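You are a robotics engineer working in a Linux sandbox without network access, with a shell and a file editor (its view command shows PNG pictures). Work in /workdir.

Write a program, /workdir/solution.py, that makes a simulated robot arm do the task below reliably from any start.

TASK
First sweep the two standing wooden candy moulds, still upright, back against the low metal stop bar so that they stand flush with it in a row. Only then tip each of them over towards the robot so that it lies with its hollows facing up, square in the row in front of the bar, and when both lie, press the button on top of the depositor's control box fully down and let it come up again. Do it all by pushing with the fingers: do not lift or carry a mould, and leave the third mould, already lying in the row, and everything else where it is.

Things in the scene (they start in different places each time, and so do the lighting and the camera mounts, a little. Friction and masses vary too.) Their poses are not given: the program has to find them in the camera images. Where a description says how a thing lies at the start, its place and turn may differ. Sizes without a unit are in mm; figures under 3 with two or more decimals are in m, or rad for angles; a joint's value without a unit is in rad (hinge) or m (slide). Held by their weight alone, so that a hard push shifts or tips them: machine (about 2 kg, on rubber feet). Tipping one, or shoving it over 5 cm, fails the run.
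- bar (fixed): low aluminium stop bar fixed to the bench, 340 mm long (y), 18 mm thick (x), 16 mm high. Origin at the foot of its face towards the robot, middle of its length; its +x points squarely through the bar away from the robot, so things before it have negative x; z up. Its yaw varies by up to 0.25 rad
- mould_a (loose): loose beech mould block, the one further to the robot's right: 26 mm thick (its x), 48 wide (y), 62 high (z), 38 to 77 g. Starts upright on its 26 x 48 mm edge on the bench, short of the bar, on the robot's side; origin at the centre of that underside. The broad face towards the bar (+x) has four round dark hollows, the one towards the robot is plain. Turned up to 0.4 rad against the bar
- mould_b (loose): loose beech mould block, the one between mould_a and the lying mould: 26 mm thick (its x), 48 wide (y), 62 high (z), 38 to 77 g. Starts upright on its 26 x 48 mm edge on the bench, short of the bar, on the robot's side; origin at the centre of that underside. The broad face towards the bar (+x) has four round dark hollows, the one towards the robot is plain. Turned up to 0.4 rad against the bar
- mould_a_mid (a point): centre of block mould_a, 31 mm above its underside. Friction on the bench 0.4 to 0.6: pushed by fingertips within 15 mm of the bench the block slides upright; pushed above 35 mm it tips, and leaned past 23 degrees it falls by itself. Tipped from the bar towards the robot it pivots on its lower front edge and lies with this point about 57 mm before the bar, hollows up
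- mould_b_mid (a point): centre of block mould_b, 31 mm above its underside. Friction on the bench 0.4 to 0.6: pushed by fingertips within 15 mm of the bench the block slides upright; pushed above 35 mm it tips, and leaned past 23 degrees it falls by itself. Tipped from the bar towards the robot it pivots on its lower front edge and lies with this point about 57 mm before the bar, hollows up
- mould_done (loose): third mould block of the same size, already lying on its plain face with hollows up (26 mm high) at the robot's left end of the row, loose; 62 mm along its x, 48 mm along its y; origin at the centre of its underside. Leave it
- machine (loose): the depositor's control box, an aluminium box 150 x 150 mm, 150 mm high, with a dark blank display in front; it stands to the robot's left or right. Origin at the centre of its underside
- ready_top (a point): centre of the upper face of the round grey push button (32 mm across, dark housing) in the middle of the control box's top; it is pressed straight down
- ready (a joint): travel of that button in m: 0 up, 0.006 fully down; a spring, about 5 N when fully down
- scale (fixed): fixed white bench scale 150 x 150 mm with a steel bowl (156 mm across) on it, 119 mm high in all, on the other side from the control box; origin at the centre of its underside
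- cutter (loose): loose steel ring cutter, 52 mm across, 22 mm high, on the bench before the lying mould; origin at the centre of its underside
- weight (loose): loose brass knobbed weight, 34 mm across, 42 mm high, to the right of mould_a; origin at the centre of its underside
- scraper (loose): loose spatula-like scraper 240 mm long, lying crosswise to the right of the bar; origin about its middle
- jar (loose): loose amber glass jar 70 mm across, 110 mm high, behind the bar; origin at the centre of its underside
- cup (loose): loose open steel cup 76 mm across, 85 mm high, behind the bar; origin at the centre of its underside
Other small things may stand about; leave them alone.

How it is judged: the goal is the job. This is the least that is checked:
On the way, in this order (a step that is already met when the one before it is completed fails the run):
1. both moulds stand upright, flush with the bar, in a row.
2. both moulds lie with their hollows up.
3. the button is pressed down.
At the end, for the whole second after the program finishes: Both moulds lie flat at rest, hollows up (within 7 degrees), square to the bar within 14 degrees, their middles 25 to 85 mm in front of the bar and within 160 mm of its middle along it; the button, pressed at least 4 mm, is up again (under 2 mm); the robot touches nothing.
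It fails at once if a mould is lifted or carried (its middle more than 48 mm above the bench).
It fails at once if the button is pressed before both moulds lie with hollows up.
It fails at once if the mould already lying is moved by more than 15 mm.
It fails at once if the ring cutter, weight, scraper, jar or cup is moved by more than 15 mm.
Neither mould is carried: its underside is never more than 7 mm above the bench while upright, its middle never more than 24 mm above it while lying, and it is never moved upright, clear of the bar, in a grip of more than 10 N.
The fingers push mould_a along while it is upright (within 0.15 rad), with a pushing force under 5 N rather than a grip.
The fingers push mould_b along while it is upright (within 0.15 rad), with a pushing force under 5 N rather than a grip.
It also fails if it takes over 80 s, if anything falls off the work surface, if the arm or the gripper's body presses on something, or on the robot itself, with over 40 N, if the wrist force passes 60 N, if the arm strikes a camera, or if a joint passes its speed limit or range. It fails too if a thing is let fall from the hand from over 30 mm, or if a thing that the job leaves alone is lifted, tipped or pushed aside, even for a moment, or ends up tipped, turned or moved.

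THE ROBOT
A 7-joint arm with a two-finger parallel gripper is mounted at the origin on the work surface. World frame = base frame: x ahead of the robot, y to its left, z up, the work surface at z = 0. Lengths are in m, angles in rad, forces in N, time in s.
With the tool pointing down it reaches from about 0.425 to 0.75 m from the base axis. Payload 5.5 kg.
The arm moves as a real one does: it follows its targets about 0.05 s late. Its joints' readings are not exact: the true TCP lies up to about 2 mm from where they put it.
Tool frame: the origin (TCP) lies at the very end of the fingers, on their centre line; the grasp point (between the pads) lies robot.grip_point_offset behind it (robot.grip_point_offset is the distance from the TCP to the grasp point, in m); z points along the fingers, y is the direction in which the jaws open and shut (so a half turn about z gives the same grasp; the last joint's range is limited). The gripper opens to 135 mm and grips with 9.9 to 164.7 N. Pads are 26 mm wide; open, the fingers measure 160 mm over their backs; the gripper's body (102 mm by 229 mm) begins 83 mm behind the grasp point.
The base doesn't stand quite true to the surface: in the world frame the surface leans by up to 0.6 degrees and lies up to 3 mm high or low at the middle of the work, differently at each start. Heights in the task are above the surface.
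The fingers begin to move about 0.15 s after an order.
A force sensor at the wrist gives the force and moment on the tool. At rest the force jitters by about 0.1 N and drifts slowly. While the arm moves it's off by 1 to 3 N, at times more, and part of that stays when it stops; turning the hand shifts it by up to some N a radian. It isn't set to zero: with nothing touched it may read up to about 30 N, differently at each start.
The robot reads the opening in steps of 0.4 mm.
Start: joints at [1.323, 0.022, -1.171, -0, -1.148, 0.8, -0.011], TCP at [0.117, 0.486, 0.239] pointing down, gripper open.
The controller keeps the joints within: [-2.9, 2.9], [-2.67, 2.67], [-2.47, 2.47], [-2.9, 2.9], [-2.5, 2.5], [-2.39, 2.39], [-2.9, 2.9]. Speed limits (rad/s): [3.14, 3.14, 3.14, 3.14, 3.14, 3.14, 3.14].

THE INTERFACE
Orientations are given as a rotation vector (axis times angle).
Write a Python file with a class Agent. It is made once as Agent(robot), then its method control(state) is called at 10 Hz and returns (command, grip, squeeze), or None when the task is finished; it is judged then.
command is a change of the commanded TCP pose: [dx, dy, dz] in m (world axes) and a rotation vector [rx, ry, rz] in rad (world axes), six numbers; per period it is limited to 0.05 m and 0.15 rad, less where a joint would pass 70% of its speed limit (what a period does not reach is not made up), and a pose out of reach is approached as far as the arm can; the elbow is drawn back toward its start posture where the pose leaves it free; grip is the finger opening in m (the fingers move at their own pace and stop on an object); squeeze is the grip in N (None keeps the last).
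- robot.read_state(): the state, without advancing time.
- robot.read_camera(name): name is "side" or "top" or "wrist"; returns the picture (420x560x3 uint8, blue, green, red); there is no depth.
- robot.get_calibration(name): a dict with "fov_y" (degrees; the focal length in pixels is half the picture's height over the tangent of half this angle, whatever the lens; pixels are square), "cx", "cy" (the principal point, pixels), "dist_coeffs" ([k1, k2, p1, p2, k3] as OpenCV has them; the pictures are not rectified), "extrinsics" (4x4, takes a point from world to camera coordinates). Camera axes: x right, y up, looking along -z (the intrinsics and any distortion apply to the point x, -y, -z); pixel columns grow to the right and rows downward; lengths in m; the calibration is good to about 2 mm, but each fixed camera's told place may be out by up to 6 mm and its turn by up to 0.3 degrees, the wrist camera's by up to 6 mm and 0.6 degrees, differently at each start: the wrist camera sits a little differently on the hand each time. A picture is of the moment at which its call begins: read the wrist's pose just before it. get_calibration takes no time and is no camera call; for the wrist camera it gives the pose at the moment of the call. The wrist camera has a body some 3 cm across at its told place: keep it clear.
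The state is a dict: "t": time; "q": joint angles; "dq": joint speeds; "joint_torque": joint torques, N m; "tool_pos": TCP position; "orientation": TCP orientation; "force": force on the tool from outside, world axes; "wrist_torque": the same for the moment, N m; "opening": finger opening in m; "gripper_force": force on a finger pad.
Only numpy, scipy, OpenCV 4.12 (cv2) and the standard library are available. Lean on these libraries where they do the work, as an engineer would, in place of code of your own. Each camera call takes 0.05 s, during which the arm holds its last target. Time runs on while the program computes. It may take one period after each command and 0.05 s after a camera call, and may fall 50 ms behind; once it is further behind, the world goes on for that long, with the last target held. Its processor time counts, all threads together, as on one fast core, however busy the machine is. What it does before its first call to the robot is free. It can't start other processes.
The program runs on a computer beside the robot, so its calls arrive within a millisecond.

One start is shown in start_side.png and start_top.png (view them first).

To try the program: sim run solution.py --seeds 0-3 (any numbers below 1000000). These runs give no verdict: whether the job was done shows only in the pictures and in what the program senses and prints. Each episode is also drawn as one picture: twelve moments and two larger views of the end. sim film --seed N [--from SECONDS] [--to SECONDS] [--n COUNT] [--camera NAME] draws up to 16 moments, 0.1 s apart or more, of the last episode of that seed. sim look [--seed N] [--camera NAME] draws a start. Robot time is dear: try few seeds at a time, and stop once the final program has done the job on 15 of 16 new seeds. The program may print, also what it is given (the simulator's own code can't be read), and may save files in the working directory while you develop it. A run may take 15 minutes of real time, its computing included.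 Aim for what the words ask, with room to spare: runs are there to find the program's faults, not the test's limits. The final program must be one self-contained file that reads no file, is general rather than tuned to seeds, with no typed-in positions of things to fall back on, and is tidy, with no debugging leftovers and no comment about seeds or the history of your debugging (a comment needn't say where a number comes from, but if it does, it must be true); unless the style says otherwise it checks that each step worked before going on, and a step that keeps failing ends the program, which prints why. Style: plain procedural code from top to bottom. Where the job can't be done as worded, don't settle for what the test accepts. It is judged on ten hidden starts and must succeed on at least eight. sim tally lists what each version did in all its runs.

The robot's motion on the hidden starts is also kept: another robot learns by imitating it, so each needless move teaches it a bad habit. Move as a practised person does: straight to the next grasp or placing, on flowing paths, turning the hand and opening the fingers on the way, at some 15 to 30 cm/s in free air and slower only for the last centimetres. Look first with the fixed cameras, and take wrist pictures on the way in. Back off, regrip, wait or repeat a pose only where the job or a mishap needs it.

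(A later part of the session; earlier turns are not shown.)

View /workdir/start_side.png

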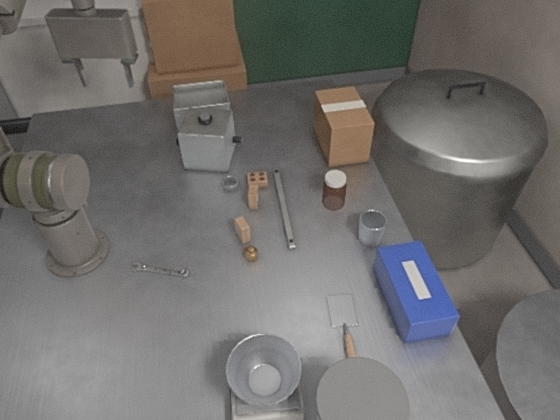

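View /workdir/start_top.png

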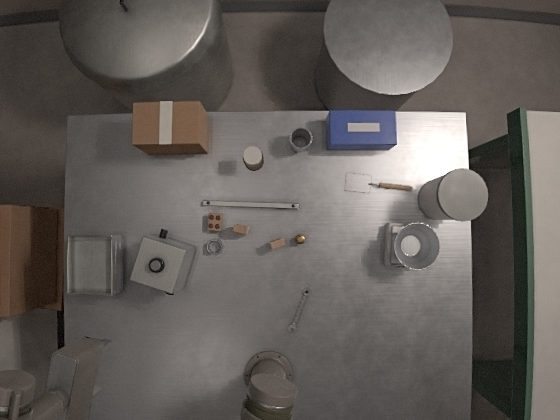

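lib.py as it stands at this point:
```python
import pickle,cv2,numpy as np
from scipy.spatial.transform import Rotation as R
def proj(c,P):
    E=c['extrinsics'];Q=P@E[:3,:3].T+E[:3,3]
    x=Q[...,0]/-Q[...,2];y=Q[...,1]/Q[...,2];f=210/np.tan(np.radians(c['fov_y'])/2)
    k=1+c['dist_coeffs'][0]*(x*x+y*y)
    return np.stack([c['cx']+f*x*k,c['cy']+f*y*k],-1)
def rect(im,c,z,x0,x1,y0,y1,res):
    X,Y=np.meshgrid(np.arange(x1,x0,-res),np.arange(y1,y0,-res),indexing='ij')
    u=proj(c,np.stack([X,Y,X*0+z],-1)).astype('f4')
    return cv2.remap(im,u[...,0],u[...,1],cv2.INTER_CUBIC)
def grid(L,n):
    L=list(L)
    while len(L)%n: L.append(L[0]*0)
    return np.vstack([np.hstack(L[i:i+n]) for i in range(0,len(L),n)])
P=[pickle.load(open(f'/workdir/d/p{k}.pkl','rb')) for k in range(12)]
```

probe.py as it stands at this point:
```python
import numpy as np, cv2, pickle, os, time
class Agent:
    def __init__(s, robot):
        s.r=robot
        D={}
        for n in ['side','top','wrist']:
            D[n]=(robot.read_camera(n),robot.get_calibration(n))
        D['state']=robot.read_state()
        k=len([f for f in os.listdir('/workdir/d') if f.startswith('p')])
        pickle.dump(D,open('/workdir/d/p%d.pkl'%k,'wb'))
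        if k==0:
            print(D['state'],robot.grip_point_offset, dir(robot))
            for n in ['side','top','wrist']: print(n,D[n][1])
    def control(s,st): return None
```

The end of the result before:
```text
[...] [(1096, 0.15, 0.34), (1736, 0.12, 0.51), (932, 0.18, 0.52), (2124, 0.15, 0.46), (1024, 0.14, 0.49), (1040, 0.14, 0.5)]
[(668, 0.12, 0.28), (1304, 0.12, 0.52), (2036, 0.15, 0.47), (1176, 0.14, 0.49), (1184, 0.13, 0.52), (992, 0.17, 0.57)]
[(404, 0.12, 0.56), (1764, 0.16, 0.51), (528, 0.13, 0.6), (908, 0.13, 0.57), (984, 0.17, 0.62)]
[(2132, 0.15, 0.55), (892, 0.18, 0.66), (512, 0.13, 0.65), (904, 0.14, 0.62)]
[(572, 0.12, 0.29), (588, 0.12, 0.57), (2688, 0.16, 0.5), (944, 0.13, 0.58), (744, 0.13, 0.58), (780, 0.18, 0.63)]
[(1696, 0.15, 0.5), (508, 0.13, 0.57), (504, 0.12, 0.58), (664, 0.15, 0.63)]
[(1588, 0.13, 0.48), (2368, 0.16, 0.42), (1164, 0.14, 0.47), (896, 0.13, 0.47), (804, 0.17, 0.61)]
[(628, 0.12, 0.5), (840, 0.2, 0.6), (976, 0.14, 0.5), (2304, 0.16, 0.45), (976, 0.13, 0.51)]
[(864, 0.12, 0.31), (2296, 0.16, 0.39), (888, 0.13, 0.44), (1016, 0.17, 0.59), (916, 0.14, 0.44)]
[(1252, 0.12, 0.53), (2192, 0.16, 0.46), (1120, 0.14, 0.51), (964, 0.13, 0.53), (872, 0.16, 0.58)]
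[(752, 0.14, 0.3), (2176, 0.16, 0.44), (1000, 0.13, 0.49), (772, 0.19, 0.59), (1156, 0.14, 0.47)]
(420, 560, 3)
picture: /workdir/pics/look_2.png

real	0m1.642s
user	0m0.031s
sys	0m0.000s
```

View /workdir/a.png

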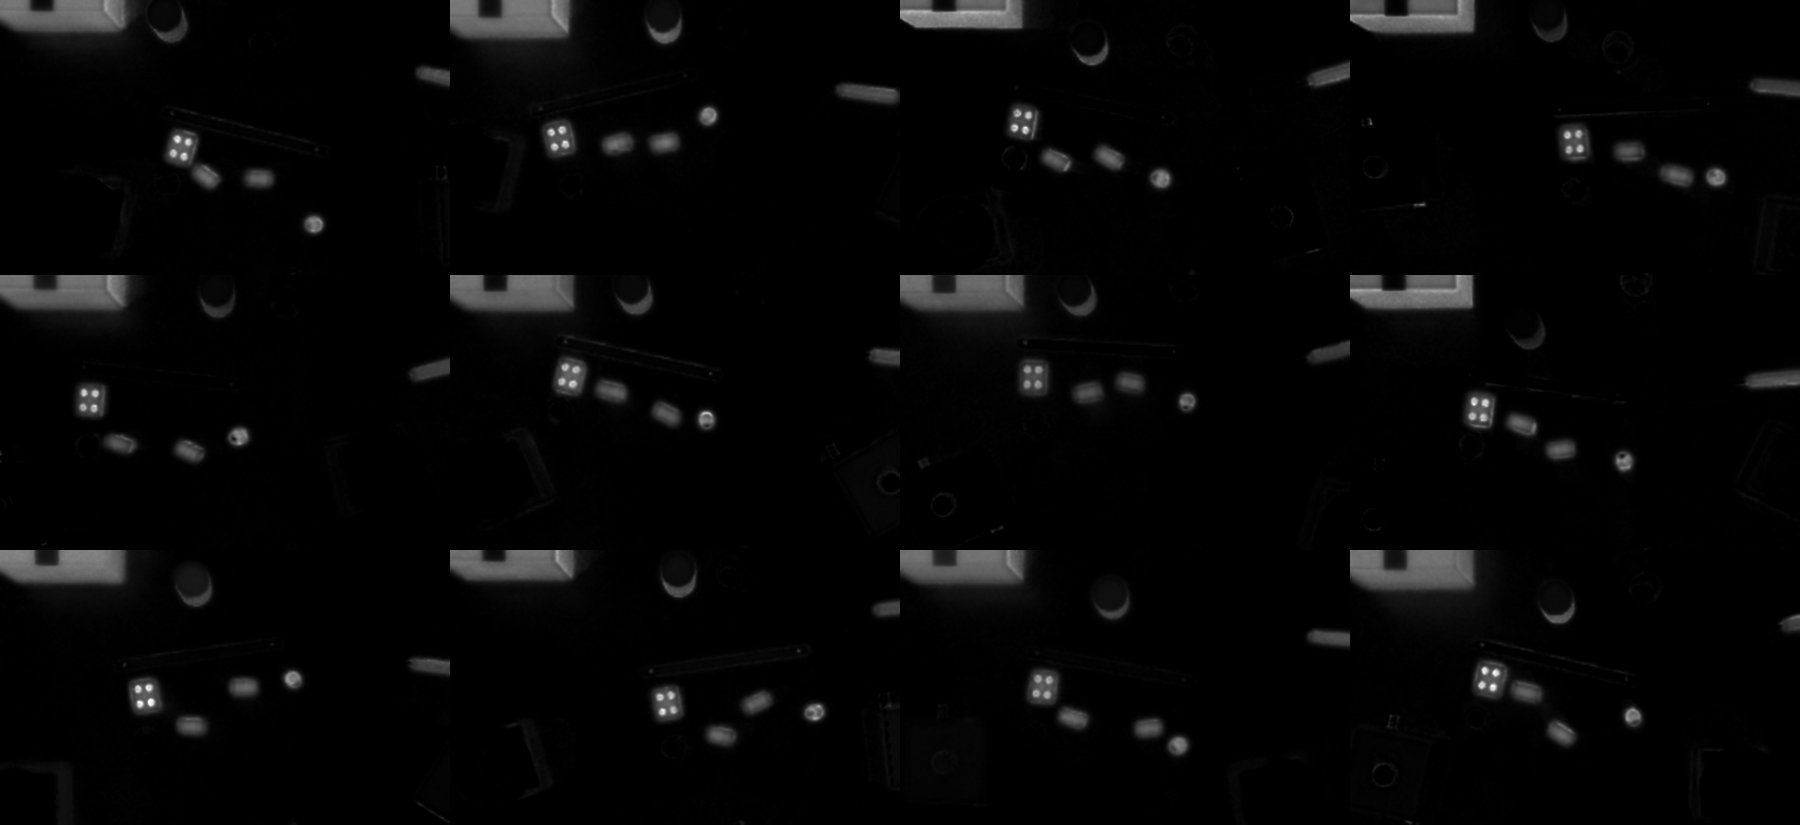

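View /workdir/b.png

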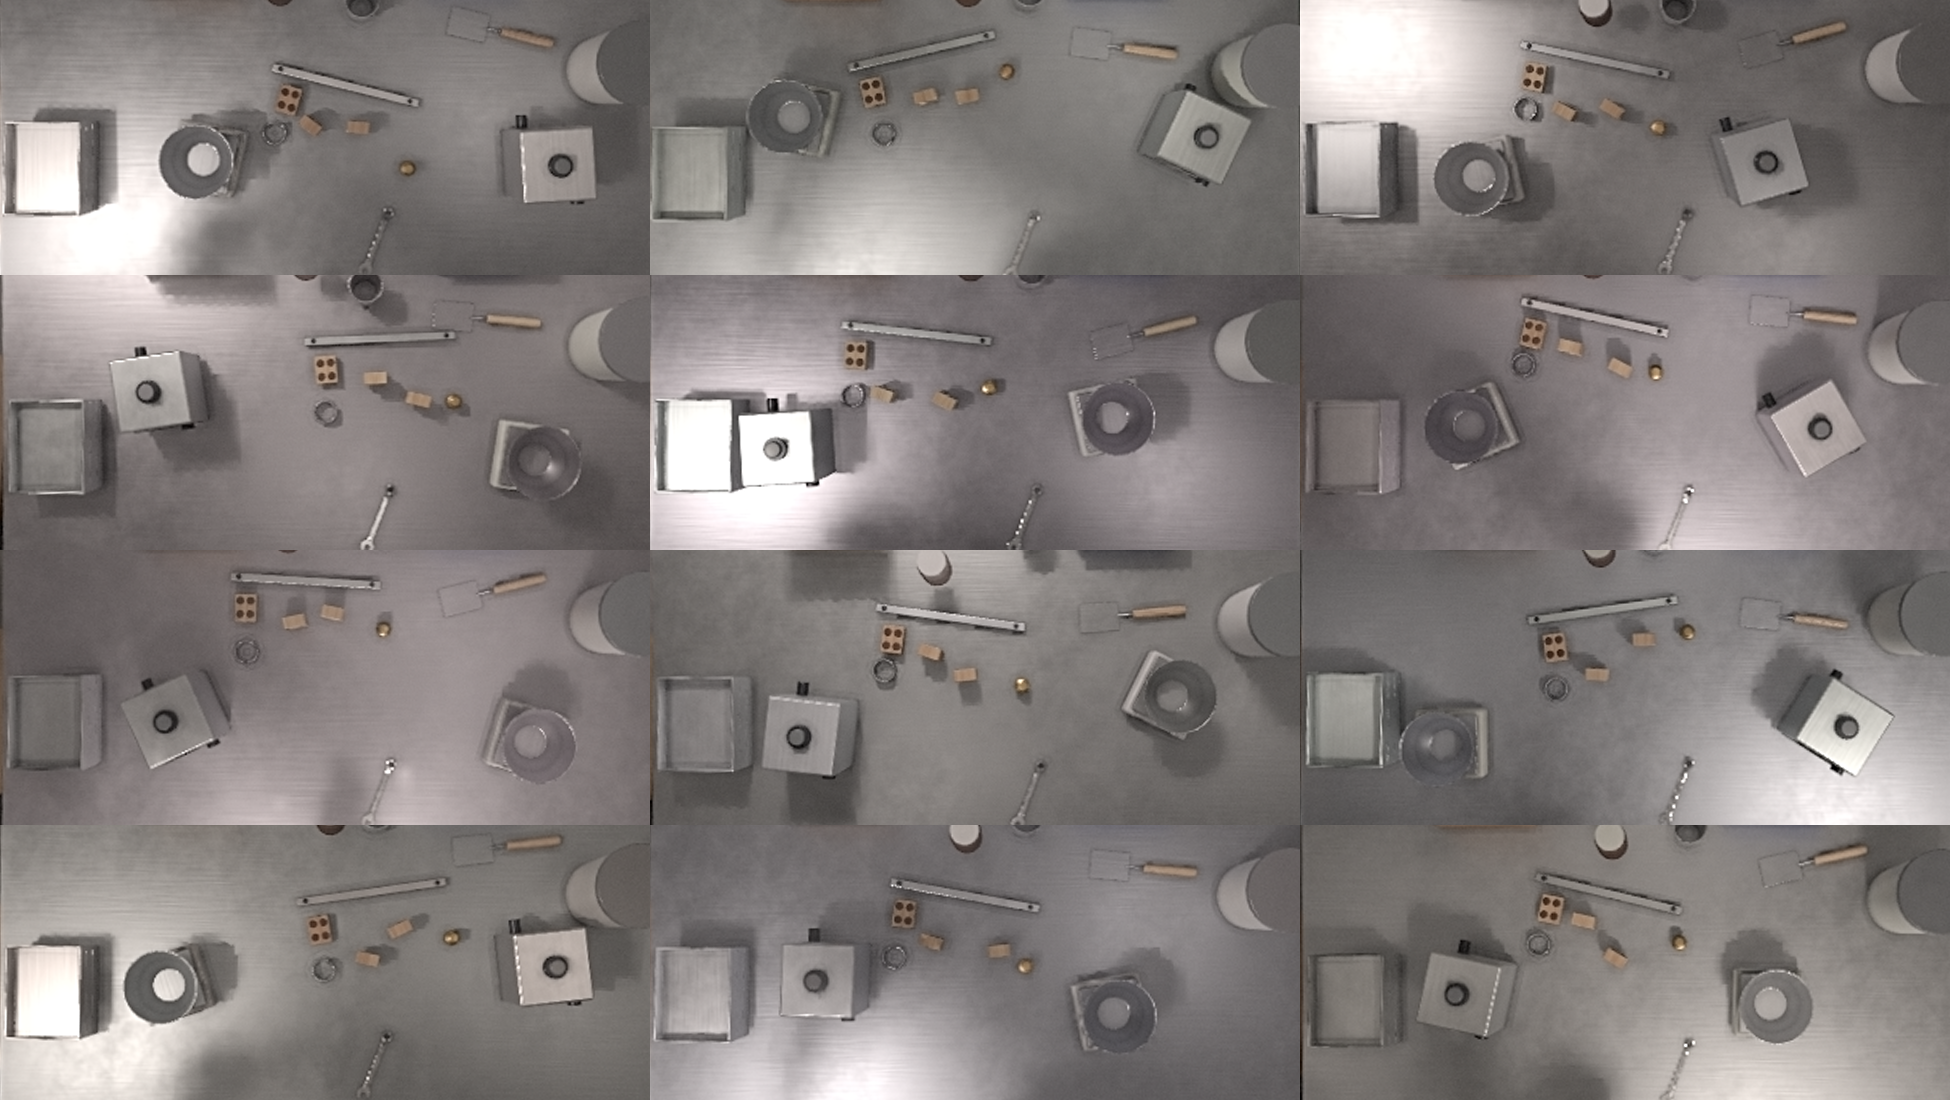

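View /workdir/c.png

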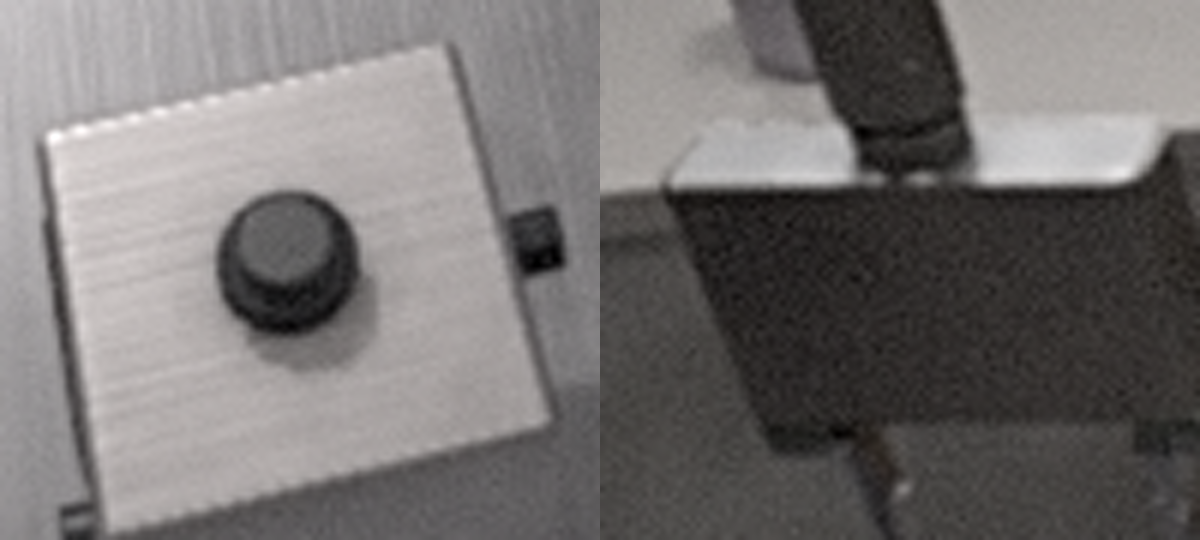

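```bash
cd /workdir; cat > solution.py <<'E'
"""Sweep two standing moulds to the stop bar, tip them over, press the button.

The hand points straight down throughout, with its jaws along the bar, so the
edges of the two fingers make a small flat pusher.  The top camera finds the
things, the wrist camera refines and checks them on the way, and the wrist
force tells when a mould meets the bar and when the button is fully down.

A place is (x, y, yaw) on the bench.  Moves are generators that yield one
command per control period; job() strings them together.
"""
import cv2
import numpy as np
from scipy import ndimage, optimize
from scipy.spatial.transform import Rotation

# The things (m)
STANDING = (0.026, 0.048, 0.062)
LYING = (0.062, 0.048, 0.026)
THICK, WIDE, HIGH = STANDING
LYING_X = -THICK - HIGH / 2       # middle of a tipped mould, from the bar's face
BAR_THICK, BAR_HIGH = 0.018, 0.016
SCREW_SPAN = 0.300                # between the two dark screws on the bar
BOX_HIGH = 0.150
BUTTON_HIGH = 0.172
BUTTON_RADIUS, HOUSING_RADIUS = 0.016, 0.023
BUTTON_TRAVEL = 0.006

# The hand (m)
FINGER_HALF = 0.013               # from the TCP to the fingers' pushing edge
FINGER_THICK = 0.0125
PUSH_OPENING = 0.018
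BODY_ROW = 275                    # the gripper's body may hide the wrist picture below this row

# The motion (m, s)
PERIOD = 0.1
ACCELERATION = 0.6
FAST, NEAR, PUSH, CREEP = 0.28, 0.15, 0.08, 0.008
SWEEP_Z, TIP_Z, HOP_Z, TRAVEL_Z = 0.010, 0.049, 0.088, 0.215
ROW_PITCH = 0.068                 # least spacing of the moulds in the row
TRIES = 3

WOOD = 0.07                       # warmth above which a pixel is wood


class Failure(Exception):
    """A step did not work; the text says why."""


# ---------------------------------------------------------------- geometry

def to_world(place, points):
    """Points (..., 3) given in the frame of a place, in the world."""
    c, s = np.cos(place[2]), np.sin(place[2])
    turn = np.array([[c, s, 0], [-s, c, 0], [0, 0, 1]])
    return np.asarray(points, float) @ turn + [place[0], place[1], 0]


def relative(place, frame):
    """A place as seen from another."""
    c, s = np.cos(frame[2]), np.sin(frame[2])
    dx, dy, yaw = np.subtract(place, frame)
    return np.array([c * dx + s * dy, c * dy - s * dx, yaw])


def place_at(frame, x, y):
    """The place at (x, y) in a frame, square to it."""
    return np.array([*to_world(frame, [x, y, 0])[:2], frame[2]])


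def box_corners(size):
    return np.array([[x, y, z] for x in (-.5, .5) for y in (-.5, .5) for z in (0, 1)]) * size


def hand_pose(state):
    """The TCP's position and the hand's yaw; at yaw 0 the wrist camera is on the -x side."""
    jaws = Rotation.from_rotvec(state["orientation"]).apply([0, 1, 0])
    return np.array(state["tool_pos"]), np.arctan2(-jaws[0], jaws[1])


# ------------------------------------------------------------------ vision

def project(view, points):
    """Pixels (..., 2) of world points (..., 3)."""
    calib = view["calib"]
    pose = np.asarray(calib["extrinsics"])
    local = points @ pose[:3, :3].T + pose[:3, 3]
    x, y = -local[..., 0] / local[..., 2], local[..., 1] / local[..., 2]
    k1, k2, p1, p2, k3 = calib["dist_coeffs"]
    r2 = x * x + y * y
    radial = 1 + r2 * (k1 + r2 * (k2 + r2 * k3))
    u = x * radial + 2 * p1 * x * y + p2 * (r2 + 2 * x * x)
    v = y * radial + 2 * p2 * x * y + p1 * (r2 + 2 * y * y)
    focal = view["grey"].shape[0] / 2 / np.tan(np.radians(calib["fov_y"]) / 2)
    return np.stack([calib["cx"] + focal * u, calib["cy"] + focal * v], -1)


def sample(view, layer, points):
    """A layer of the view at a 2-D array of world points."""
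    pixels = project(view, points).astype(np.float32)
    return cv2.remap(view[layer], pixels, None, cv2.INTER_LINEAR, borderMode=cv2.BORDER_REPLICATE)


def grid(place, xs, ys, z, step):
    """World points of a level grid laid out in the frame of a place."""
    x, y = np.meshgrid(np.arange(xs[0], xs[1] + step / 2, step),
                       np.arange(ys[0], ys[1] + step / 2, step), indexing="ij")
    return to_world(place, np.dstack([x, y, np.full_like(x, z)]))


def look(robot, camera):
    """Take a picture and split it into the layers that the searches use.

    grey: log brightness.  warmth: red against blue, zero on the bench.
    edge: signed distance in pixels from the outline of the wood.
    seen: 0 where the hand is in the way, else 1.
    """
    state = robot.read_state()
    calib = robot.get_calibration(camera)
    picture = robot.read_camera(camera).astype(np.float32) + 4
    blue, _, red = cv2.split(cv2.GaussianBlur(picture, (0, 0), 1.0))
    warmth = (red - blue) / (red + blue)
    warmth -= np.median(warmth[120:BODY_ROW:4, 100:-100:4])
    wood = np.uint8(warmth > WOOD)
    edge = (cv2.distanceTransform(1 - wood, cv2.DIST_L2, 5)
            - cv2.distanceTransform(wood, cv2.DIST_L2, 5) + wood - 0.5)
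    view = {"calib": calib, "grey": np.log(cv2.cvtColor(picture, cv2.COLOR_BGR2GRAY)),
            "warmth": warmth, "edge": cv2.GaussianBlur(edge, (0, 0), 0.8), "seen": np.ones_like(edge)}
    if camera == "wrist":
        tcp, yaw = hand_pose(state)
        fingers = box_corners((2 * FINGER_HALF + 0.012, state["opening"] + 2 * FINGER_THICK + 0.012, 0.08))
        outline = project(view, to_world((*tcp[:2], yaw), fingers + [0, 0, tcp[2] - 0.003]))
        cv2.fillConvexPoly(view["seen"], cv2.convexHull(np.int32(outline)), 0)
        view["seen"][BODY_ROW:] = 0
    return view


def peaks(score, count, spacing):
    """Indices of the highest local maxima, best first."""
    found = np.argwhere(score == ndimage.maximum_filter(score, spacing))
    return found[np.argsort(-score[tuple(found.T)])[:count]]


def find_bar(view):
    """The bar's place: two dark screws the right span apart, with a straight strip between them."""
    points = grid((0, 0, 0), (0.40, 0.85), (-0.42, 0.42), BAR_HIGH, 0.002)
    grey = cv2.GaussianBlur(sample(view, "grey", points), (0, 0), 1.0)
    dark = cv2.morphologyEx(grey, cv2.MORPH_BLACKHAT, cv2.getStructuringElement(cv2.MORPH_ELLIPSE, (9, 9)))
    dark[cv2.blur(sample(view, "warmth", points), (9, 9)) > WOOD] = 0
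    spots = []
    for i, j in peaks(dark[2:-2, 2:-2], 50, 7) + 2:
        patch = np.s_[i - 2:i + 3, j - 2:j + 3]
        weight = np.maximum(dark[patch] - dark[i, j] / 2, 0).ravel()
        spots.append((np.average(points[patch].reshape(-1, 3), 0, weight), dark[i, j]))
    best, bar = 0, None
    for left, left_dark in spots:
        for right, right_dark in spots:
            dx, dy, _ = left - right
            yaw = np.arctan2(-dx, dy)
            if abs(np.hypot(dx, dy) - SCREW_SPAN) > 0.010 or abs(yaw) > 0.35:
                continue
            middle = (*(left + right)[:2] / 2, yaw)
            strip = sample(view, "grey", grid(middle, (-0.014, 0.014), (-0.13, 0.13), BAR_HIGH, 0.002))
            score = min(left_dark, right_dark) * np.ptp(np.median(strip, 1))
            if score > best:
                best, bar = score, place_at(middle, -BAR_THICK / 2, 0)
    if best < 0.03:
        raise Failure("the stop bar was not found")
    return bar


def fit_block(view, size, guess):
    """Fit a block's outline to that of the wood: its place, and the share of the outline that matches."""
    corners = box_corners(size)
    place = np.array(guess, float)
    for tolerance in (4.0, 1.0):
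        hull = corners[cv2.convexHull(np.float32(project(view, to_world(place, corners))), returnPoints=False)[:, 0]]
        outline = np.linspace(hull, np.roll(hull, -1, 0), 14)[2:-2].reshape(-1, 3)
        outline = outline[sample(view, "seen", to_world(place, outline)[None])[0] > 0.99]
        if len(outline) < 15:
            return place, 0.0

        def misses(trial):
            u, v = project(view, to_world(trial, outline)).T
            return ndimage.map_coordinates(view["edge"], [v, u], order=1, mode="nearest", output=float)

        fit = optimize.least_squares(misses, place, loss="cauchy", f_scale=tolerance,
                                     x_scale=[0.01, 0.01, 0.4], ftol=1e-3, max_nfev=15)
        place = fit.x
    return place, np.mean(np.abs(fit.fun) < 2.5)


def find_moulds(view, bar):
    """Places of the lying mould and of the two standing ones, from left to right.

    Going right along the front of the bar, they are the first three warm-coloured things.
    """
    points = grid(bar, (-0.22, -0.005), (-0.20, 0.20), HIGH / 2, 0.002)
    warmth = cv2.blur(np.minimum(sample(view, "warmth", points), 2 * WOOD), (13, 21))
    warmth = cv2.GaussianBlur(warmth, (0, 0), 3)
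    spots = [(j, points[i, j]) for i, j in peaks(warmth, 8, 21) if warmth[i, j] > 0.8 * WOOD]
    spots = [point for _, point in sorted(spots, key=lambda spot: -spot[0])]
    fits = [fit_block(view, size, (*spot[:2], bar[2])) for size, spot in zip((LYING, STANDING, STANDING), spots)]
    if len(fits) < 3 or min(match for _, match in fits) < 0.7:
        raise Failure("the three moulds were not found before the bar")
    return [place for place, _ in fits]


def find_button(view, points):
    """The best match on a level grid for a grey cap in a dark ring on a bright lid: point and score."""
    step = np.linalg.norm(points[0, 1] - points[0, 0])
    half = round(0.04 / step)
    radius = np.hypot(*np.mgrid[-half:half + 1, -half:half + 1]) * step
    pattern = np.select([radius < BUTTON_RADIUS, radius < HOUSING_RADIUS], [0.4, 0.0], 1.0).astype(np.float32)
    score = cv2.matchTemplate(sample(view, "grey", points), cv2.GaussianBlur(pattern, (0, 0), 0.002 / step),
                              cv2.TM_CCOEFF_NORMED)
    i, j = np.unravel_index(score.argmax(), score.shape)
    return points[i + half, j + half], score[i, j]


E
cat > t1.py <<'E'
from lib import *
import solution as S, time
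class Rb:
    def __init__(s,D): s.D=D
    def read_state(s): return s.D['state']
    def get_calibration(s,n): return s.D[n][1]
    def read_camera(s,n): return s.D[n][0]
L=[]
for D in P:
    t=time.time();v=S.look(Rb(D),'top');t1=time.time();bar=S.find_bar(v);t2=time.time();M=S.find_moulds(v,bar);t3=time.time()
    b,sc=S.find_button(v,S.grid((0,0,0),(.2,.7),(-.62,.62),.163,.002));t4=time.time()
    print(bar.round(3),[S.relative(m,bar).round(3) for m in M],b.round(3),round(sc,2),np.round([t1-t,t2-t1,t3-t2,t4-t3],3))
    im=cv2.resize(D['top'][0],None,fx=4,fy=4,interpolation=cv2.INTER_CUBIC)
    for m,sz in zip(M+[S.place_at(bar,.009,0)],[S.LYING,S.STANDING,S.STANDING,(.018,.34,.016)]):
        u=S.project(v,S.to_world(m,S.box_corners(sz)))*4+1.5
        cv2.polylines(im,[cv2.convexHull(np.int32(u.round()))],True,(0,255,0))
    c=np.int32(S.project(v,np.array([*bar[:2],0]))*4)
    L.append(im[c[1]-80:c[1]+240,c[0]-260:c[0]+260])
cv2.imwrite('a.png',grid(L,3))
E
python3 t1.py
```

View /workdir/a.png

```text
[ 0.58  -0.035 -0.245] [array([-0.053,  0.116,  0.08 ]), array([-0.096,  0.052, -0.22 ]), array([-0.077, -0.052,  0.22 ])] [ 0.42  -0.47   0.163] 0.9 [0.01  0.022 0.014 0.014]
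[0.659 0.125 0.225] [array([-0.058,  0.126,  0.052]), array([-0.096,  0.011, -0.013]), array([-0.115, -0.08 , -0.19 ])] [ 0.478 -0.462  0.163] 0.81 [0.005 0.017 0.01  0.009]
[ 0.638  0.074 -0.204] [array([-0.058,  0.123,  0.002]), array([-0.119,  0.038, -0.249]), array([-0.092, -0.061, -0.285])] [ 0.426 -0.282  0.163] 0.89 [0.004 0.018 0.011 0.008]
[ 0.63  -0.118  0.041] [array([-0.06 ,  0.122,  0.191]), array([-0.083,  0.015, -0.004]), array([-0.134, -0.079, -0.306])] [0.516 0.352 0.163] 0.81 [0.004 0.017 0.011 0.007]
[ 0.642  0.139 -0.115] [array([-0.057,  0.127,  0.033]), array([-0.136,  0.054, -0.071]), array([-0.135, -0.084, -0.113])] [0.404 0.396 0.163] 0.85 [0.004 0.016 0.01  0.007]
[ 0.678  0.078 -0.215] [array([-0.058,  0.126,  0.104]), array([-0.069,  0.034, -0.054]), array([-0.091, -0.082, -0.567])] [ 0.444 -0.388  0.163] 0.89 [0.004 0.017 0.011 0.008]
[ 0.699  0.053 -0.059] [array([-0.059,  0.129,  0.06 ]), array([-0.085,  0.016,  0.37 ]), array([-0.059, -0.067, -0.255])] [0.408 0.32  0.163] 0.86 [0.004 0.019 0.013 0.011]
[ 0.624  0.066 -0.133] [array([-0.061,  0.12 ,  0.099]), array([-0.078,  0.029, -0.252]), array([-0.117, -0.053,  0.059])] [0.468 0.01  0.163] 0.85 [0.004 0.019 0.012 0.007]
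[0.634 0.054 0.139] [array([-0.059,  0.118,  0.31 ]), array([-0.131,  0.031, -0.157]), array([-0.068, -0.082, -0.187])] [ 0.398 -0.44   0.163] 0.9 [0.004 0.019 0.011 0.007]
[ 0.621 -0.101  0.136] [array([-0.061,  0.126,  0.097]), array([-0.138,  0.029, -0.448]), array([-0.083, -0.05 ,  0.191])] [ 0.468 -0.46   0.163] 0.9 [0.004 0.02  0.012 0.008]
[ 0.61   0.032 -0.18 ] [array([-0.057,  0.128, -0.013]), array([-0.106,  0.052, -0.133]), array([-0.1  , -0.099,  0.374])] [0.44  0.318 0.163] 0.91 [0.004 0.018 0.011 0.007]
[ 0.62   0.045 -0.232] [array([-0.055,  0.119,  0.23 ]), array([-0.064,  0.038,  0.026]), array([-0.127, -0.049, -0.262])] [0.412 0.338 0.163] 0.87 [0.005 0.018 0.011 0.008]
```

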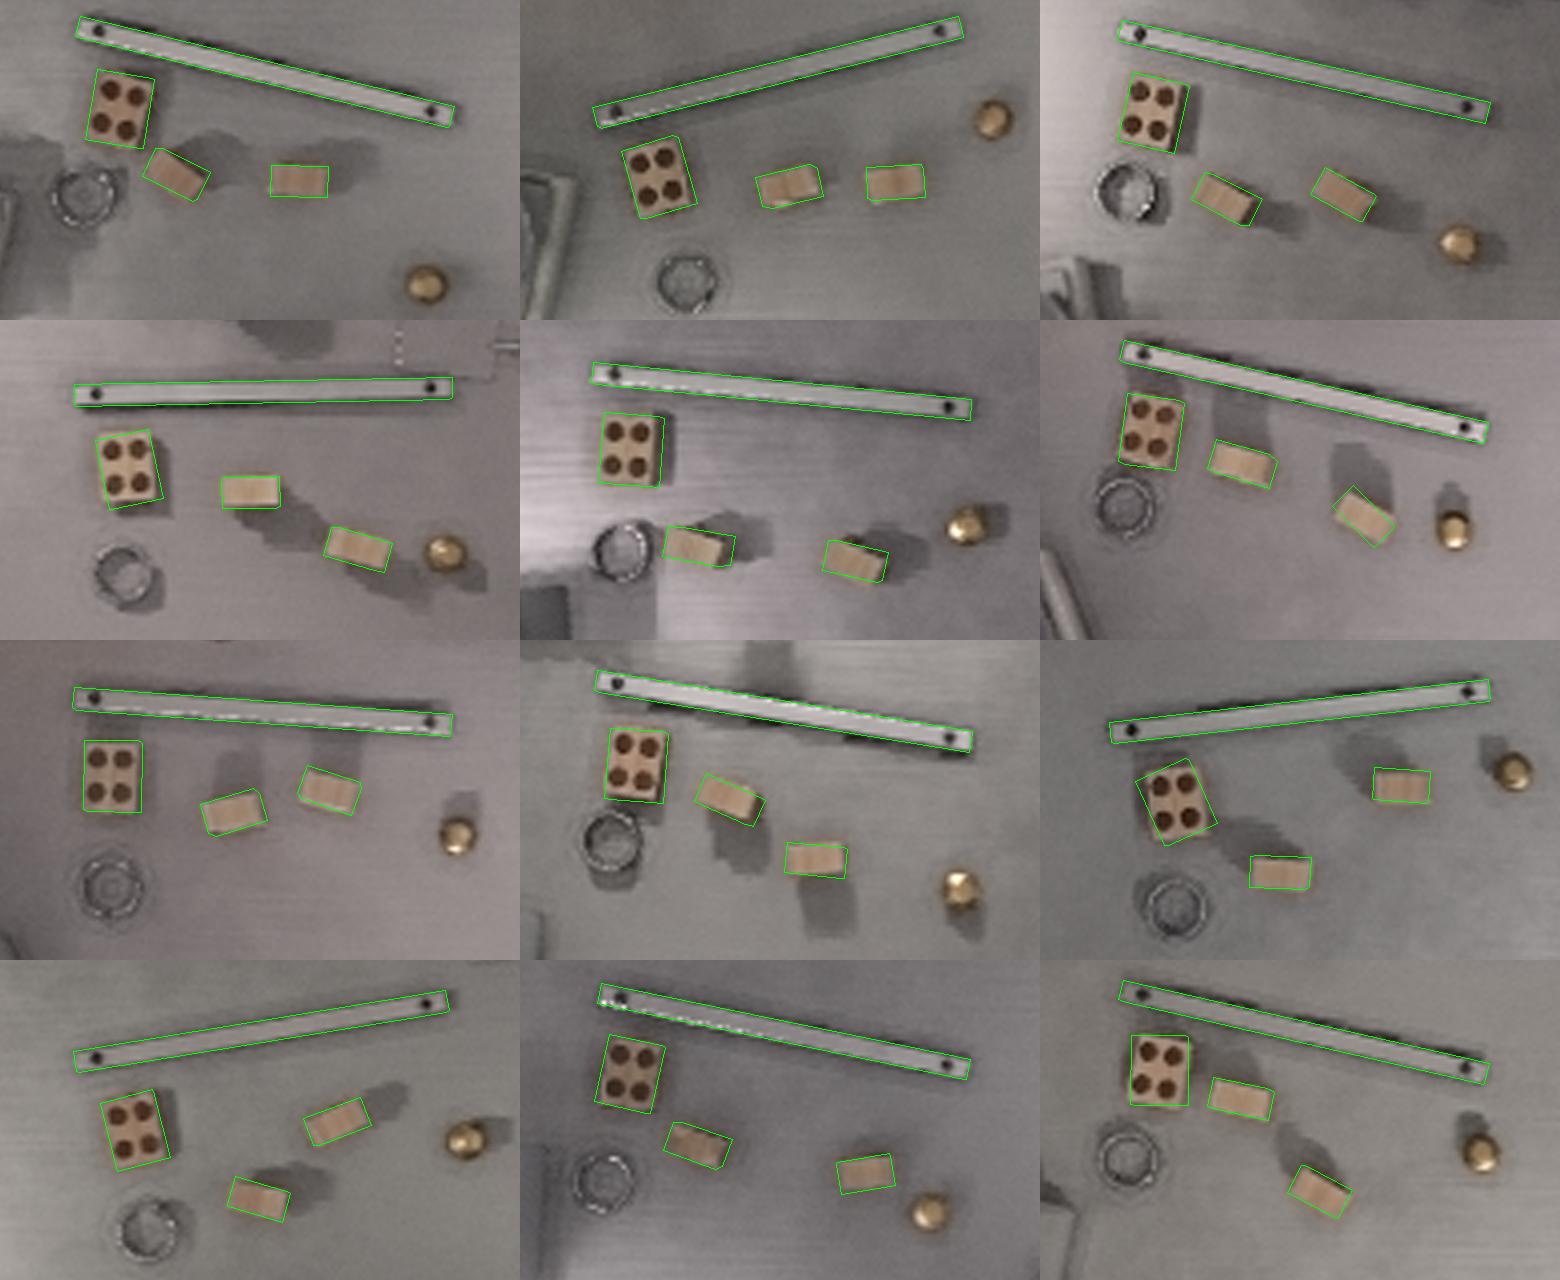

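```bash
cd /workdir; python3 - <<'E'
s=open('solution.py').read()
s=s.replace('''            return ndimage.map_coordinates(view["edge"], [v, u], order=1, mode="nearest", output=float)
''','''            distance = ndimage.map_coordinates(view["edge"], [v, u], order=1, mode="nearest", output=float)
            return distance - np.clip(np.median(distance), -1.5, 0.5)   # colour bleeds a little past the outline
''')
s=s.replace('''    i, j = np.unravel_index(score.argmax(), score.shape)
''','''    score[sample(view, "warmth", points)[half:-half, half:-half] > WOOD] = 0
    i, j = np.unravel_index(score.argmax(), score.shape)
''')
s+='''# ------------------------------------------------------------------ motion

def command(arm, position, yaw):
    """Send the hand to a pose for one period."""
    step = np.array([*(position - arm["position"]), 0, 0, yaw - arm["yaw"]])
    arm.update(position=np.array(position), yaw=yaw, velocity=step[:3] / PERIOD)
    yield step, arm["opening"], None


def wait(arm, periods):
    for _ in range(periods):
        yield from command(arm, arm["position"], arm["yaw"])


def move(arm, route, yaw=None, end_speed=0.0):
    """Flow along a route of (point, speed up to it, corner rounding), turning the hand to yaw on the way."""
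    speed_now = np.linalg.norm(arm["velocity"])
    if speed_now > 0.03:
        lead = 0.25 * speed_now ** 2 / ACCELERATION + 0.05 * speed_now
        route = [(arm["position"] + arm["velocity"] / speed_now * lead, max(speed_now, route[0][1]), lead)] + route
    knots = np.array([arm["position"]] + [point for point, _, _ in route])
    lengths = np.maximum(np.linalg.norm(np.diff(knots, axis=0), axis=1), 1e-6)
    heading = np.diff(knots, axis=0) / lengths[:, None]

    # Straight stretches joined by parabolic corners
    share = np.linspace(0, 1, 21)[1:, None]
    path, limit = [knots[0]], [speed_now]
    for i, (corner, speed, rounding) in enumerate(route):
        cut = 0 if i == len(route) - 1 else min(rounding, np.linalg.norm(corner - path[-1]), lengths[i + 1] / 2)
        entry = corner - cut * heading[i]
        if np.linalg.norm(entry - path[-1]) > 1e-5:
            path.extend(path[-1] + share * (entry - path[-1]))
            limit.extend([speed] * len(share))
        if cut > 1e-5:
            path.extend((1 - share) ** 2 * entry + (1 - (1 - share) ** 2) * corner + share ** 2 * cut * heading[i + 1])
            bend = np.linalg.norm(heading[i + 1] - heading[i]) + 1e-6
            limit.extend(np.minimum(speed + share[:, 0] * (route[i + 1][1] - speed),
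                                    np.sqrt(2 * ACCELERATION * cut / bend)))
    if len(path) < 2:
        return

    # Speeds within the acceleration limit, then one point per period
    path, limit = np.array(path), np.array(limit)
    steps = np.linalg.norm(np.diff(path, axis=0), axis=1)
    limit[-1] = min(limit[-1], end_speed)
    for i in range(len(steps)):
        limit[i + 1] = min(limit[i + 1], np.sqrt(limit[i] ** 2 + 2 * ACCELERATION * steps[i]))
    for i in reversed(range(len(steps))):
        limit[i] = min(limit[i], np.sqrt(limit[i + 1] ** 2 + 2 * ACCELERATION * steps[i]))
    times = np.r_[0, np.cumsum(2 * steps / (limit[1:] + limit[:-1]))]
    first_yaw = arm["yaw"]
    turn = 0 if yaw is None else yaw - first_yaw
    count = int(np.ceil(max(times[-1], abs(turn) / 0.8) / PERIOD))
    for done in np.arange(1, count + 1) / count:
        position = np.array([np.interp(done * times[-1], times, axis) for axis in path.T])
        yield from command(arm, position, first_yaw + turn * done ** 2 * (3 - 2 * done))
    arm["velocity"] = heading[-1] * limit[-1]


def swing(start, end, z):
    """Route points at height z that go round the robot's base between two points, so as to stay in reach."""
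    radii = np.hypot(*start[:2]), np.hypot(*end[:2])
    angles = np.arctan2(start[1], start[0]), np.arctan2(end[1], end[0])
    count = int(abs(angles[1] - angles[0]) / 0.3) + 2
    return [(np.array([r * np.cos(a), r * np.sin(a), z]), FAST, 0.1)
            for r, a in np.linspace((radii[0], angles[0]), (radii[1], angles[1]), count)[1:-1]]


def feel(arm, direction, speed, reach, force):
    """Creep along a direction until the force against it has risen by so much; False if it never does."""
    readings = []
    for _ in range(int(reach / (speed * PERIOD))):
        yield from command(arm, arm["position"] + direction * speed * PERIOD, arm["yaw"])
        readings.append(-np.dot(arm["state"]["force"], direction))
        if readings[-1] - min(readings) > force:
            return True
    return False


# ----------------------------------------------------------------- the job

def job(robot, arm):
    top = look(robot, "top")
    bar = find_bar(top)
    done, *moulds = find_moulds(top, bar)
    button, score = find_button(top, grid((0, 0, 0), (0.2, 0.7), (-0.62, 0.62), 0.163, 0.002))
    print(bar, [relative(m, bar) for m in [done] + moulds], button)
    arm["opening"] = PUSH_OPENING
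    x, y, _ = relative(moulds[0], bar)
    viewpoint = to_world(bar, [x - 0.03, y + 0.10, TRAVEL_Z])
    yield from move(arm, swing(arm["position"], viewpoint, TRAVEL_Z + 0.01) + [(viewpoint, FAST, 0)], bar[2], NEAR)
    view = look(robot, "wrist")
    fits = [fit_block(view, STANDING, m) for m in moulds]
    print("wrist", [(p - m, q) for (p, q), m in zip(fits, moulds)])
    shift = fits[0][0] - moulds[0]
    shift[2] = 0
    bar, done = bar + shift, done + shift
    moulds = [p if q > 0.7 else m + shift for (p, q), m in zip(fits, moulds)]
    forward = to_world((0, 0, bar[2]), [1, 0, 0])
    lanes = []
    left = relative(done, bar)[1]
    for k, mould in enumerate(moulds):
        x, y, turn = relative(mould, bar)
        y -= THICK / 2 * np.sin(turn)
        touch = x - THICK / 2 * np.cos(turn) - WIDE / 2 * abs(np.sin(turn)) - FINGER_HALF
        lane = left = min(y, left - ROW_PITCH)
        flush = -THICK - FINGER_HALF
        here = relative((*arm["position"][:2], 0), bar)
        route = [] if k == 0 else [([here[0] - 0.008, here[1], SWEEP_Z + 0.005], NEAR, 0.005),
                                   ([here[0] - 0.02, here[1], HOP_Z], FAST, 0.02)]
        route += [([touch - 0.02, y, HOP_Z + (0.02 if k == 0 else 0)], FAST, 0.03),
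                  ([touch - 0.016, y, SWEEP_Z], NEAR, 0.008),
                  ([touch, y, SWEEP_Z], PUSH, 0.005),
                  ([flush - 0.008, lane, SWEEP_Z], PUSH, 0)]
        yield from move(arm, [(to_world(bar, p), v, r) for p, v, r in route], end_speed=CREEP)
        met = yield from feel(arm, forward, CREEP, 0.02, 2.5)
        print("met", met, arm["state"]["t"], relative((*arm["state"]["tool_pos"][:2], 0), bar)[0] - flush)
        lanes.append(lane)
    for k, lane in enumerate(lanes[::-1]):
        here = relative((*arm["position"][:2], 0), bar)
        if k == 0:
            route = [([here[0] - 0.008, here[1], SWEEP_Z + 0.005], NEAR, 0.005),
                     ([here[0] - 0.010, here[1], HOP_Z], FAST, 0.02),
                     ([-0.013, lane, HOP_Z], NEAR, 0)]
        else:
            route = [([0.0, here[1], HOP_Z], FAST, 0.02), ([0.01, lane, HOP_Z], FAST, 0)]
        yield from move(arm, [(to_world(bar, p), v, r) for p, v, r in route], end_speed=0.08)
        view = look(robot, "wrist")
        route = [([0.026, lane, HOP_Z], NEAR, 0.015), ([0.026, lane, TIP_Z], NEAR, 0.008), ([-0.02, lane, TIP_Z], 0.06, 0)]
        yield from move(arm, [(to_world(bar, p), v, r) for p, v, r in route])
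    here = arm["position"]
    yield from move(arm, [(here + [0, 0, 0.07], FAST, 0)], end_speed=NEAR)
    view = look(robot, "wrist")
    arm["opening"] = 0.0
    above = np.array([*button[:2] + shift[:2], TRAVEL_Z])
    yield from move(arm, [(np.array([*here[:2], TRAVEL_Z]), FAST, 0.08), (above + [0, 0, 0.01], FAST, 0)], np.arctan2(above[1], above[0]))
    view = look(robot, "wrist")
    yield from move(arm, [(above - [0, 0, 0.03], NEAR, 0)], end_speed=0.012)
    yield from feel(arm, np.array([0, 0, -1.0]), 0.012, 0.035, 12)
    yield from move(arm, [(above, NEAR, 0)])
    view = look(robot, "wrist")


class Agent:
    def __init__(self, robot):
        state = robot.read_state()
        position, yaw = hand_pose(state)
        self.arm = {"state": state, "position": position, "yaw": yaw,
                    "velocity": np.zeros(3), "opening": state["opening"]}
        self.steps = job(robot, self.arm)

    def control(self, state):
        self.arm["state"] = state
        try:
            return next(self.steps, None)
        except Failure as failure:
            print("Stopped:", failure)
            return None
'''
open('solution.py','w').write(s)
E
cat > mk.sh <<'E'
# builds dev.py = solution + logging
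cat solution.py > dev.py
cat >> dev.py <<'X'

import pickle, os
np.set_printoptions(precision=4, suppress=True, linewidth=200)
_A = Agent
class _R:
    def __init__(s, r): s.r=r; s.pics=[]
    def __getattr__(s, n): return getattr(s.r, n)
    def read_camera(s, n):
        st=s.r.read_state(); c=s.r.get_calibration(n); im=s.r.read_camera(n); s.pics.append((n,im,c,st)); return im
class Agent(_A):
    def __init__(s, robot):
        s.R=_R(robot); s.log=[]; super().__init__(s.R)
    def control(s, st):
        cp=s.arm["position"].copy(); cy=s.arm["yaw"]
        out=super().control(st)
        s.log.append((st,cp,cy))
        if out is None:
            for n in ('top','side'): s.R.read_camera(n)
            k=len([f for f in os.listdir('/workdir/d') if f.startswith('r')])
            pickle.dump((s.log,s.R.pics),open('/workdir/d/r%d.pkl'%k,'wb')); print('log',k)
        return out
X
E
python3 t1.py | cut -c1-170; sh mk.sh; sim run dev.py --seeds 0
```

```text
[ 0.58  -0.035 -0.245] [array([-0.053,  0.116,  0.096]), array([-0.096,  0.052, -0.204]), array([-0.077, -0.052,  0.21 ])] [ 0.42  -0.47   0.163] 0.9 [0.008 0.023 0.014 0
[0.659 0.125 0.225] [array([-0.058,  0.126,  0.041]), array([-0.096,  0.011, -0.05 ]), array([-0.115, -0.08 , -0.205])] [ 0.478 -0.462  0.163] 0.81 [0.005 0.016 0.015 0.0
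[ 0.638  0.074 -0.204] [array([-0.057,  0.123, -0.002]), array([-0.118,  0.038, -0.219]), array([-0.092, -0.064, -0.185])] [ 0.426 -0.282  0.163] 0.89 [0.004 0.017 0.019 
[ 0.63  -0.118  0.041] [array([-0.056,  0.122,  0.177]), array([-0.083,  0.015, -0.003]), array([-0.134, -0.078, -0.256])] [0.516 0.352 0.163] 0.81 [0.004 0.017 0.016 0.0
[ 0.642  0.139 -0.115] [array([-0.057,  0.127,  0.045]), array([-0.136,  0.054, -0.123]), array([-0.135, -0.084, -0.115])] [0.404 0.396 0.163] 0.85 [0.004 0.016 0.018 0.0
[ 0.678  0.078 -0.215] [array([-0.057,  0.126,  0.192]), array([-0.069,  0.034, -0.1  ]), array([-0.091, -0.081, -0.56 ])] [ 0.444 -0.388  0.163] 0.89 [0.003 0.016 0.015 
[ 0.699  0.053 -0.059] [array([-0.059,  0.129,  0.068]), array([-0.085,  0.016,  0.399]), array([-0.06 , -0.067, -0.255])] [0.408 0.32  0.163] 0.86 [0.004 0.018 0.014 0.0
[ 0.624  0.066 -0.133] [array([-0.061,  0.12 ,  0.101]), array([-0.078,  0.03 , -0.239]), array([-0.117, -0.053,  0.042])] [0.468 0.01  0.163] 0.85 [0.003 0.016 0.019 0.0
[0.634 0.054 0.139] [array([-0.06 ,  0.118,  0.225]), array([-0.131,  0.031, -0.134]), array([-0.068, -0.082, -0.186])] [ 0.398 -0.44   0.163] 0.9 [0.004 0.018 0.014 0.01
[ 0.621 -0.101  0.136] [array([-0.061,  0.126,  0.103]), array([-0.139,  0.029, -0.468]), array([-0.083, -0.05 ,  0.197])] [ 0.468 -0.46   0.163] 0.9 [0.004 0.019 0.018 0
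[ 0.61   0.032 -0.18 ] [array([-0.057,  0.127, -0.034]), array([-0.106,  0.052, -0.116]), array([-0.1  , -0.099,  0.373])] [0.44  0.318 0.163] 0.91 [0.004 0.018 0.015 0.0
[ 0.62   0.045 -0.232] [array([-0.054,  0.12 , -0.113]), array([-0.063,  0.038, -0.148]), array([-0.127, -0.049, -0.253])] [0.412 0.338 0.163] 0.87 [0.004 0.018 0.016 0.0
seed 0: ran (21.25 s)
  peaks (forces smoothed over 0.04 s; joint_speed as a share of its limit): {'wrist_N': 11.56, 'joint_speed': 0.23}
  printed:
    [ 0.5801 -0.0353 -0.2446] [array([-0.0533,  0.1159,  0.1019]), array([-0.0964,  0.0523, -0.2041]), array([-0.0768, -0.052 ,  0.2152])] [ 0.42  -0.47   0.163]
    wrist [(array([-0.001 , -0.0046, -0.1927]), np.float64(1.0)), (array([ 0.0032, -0.0045,  0.0263]), np.float64(1.0))]
    met True 5.5 -0.005897573395813947
    met True 8.8 -0.005461916213690479
    log 0
seed 0 drawn, picture: /workdir/pics/film_13_0.png
1 run
```

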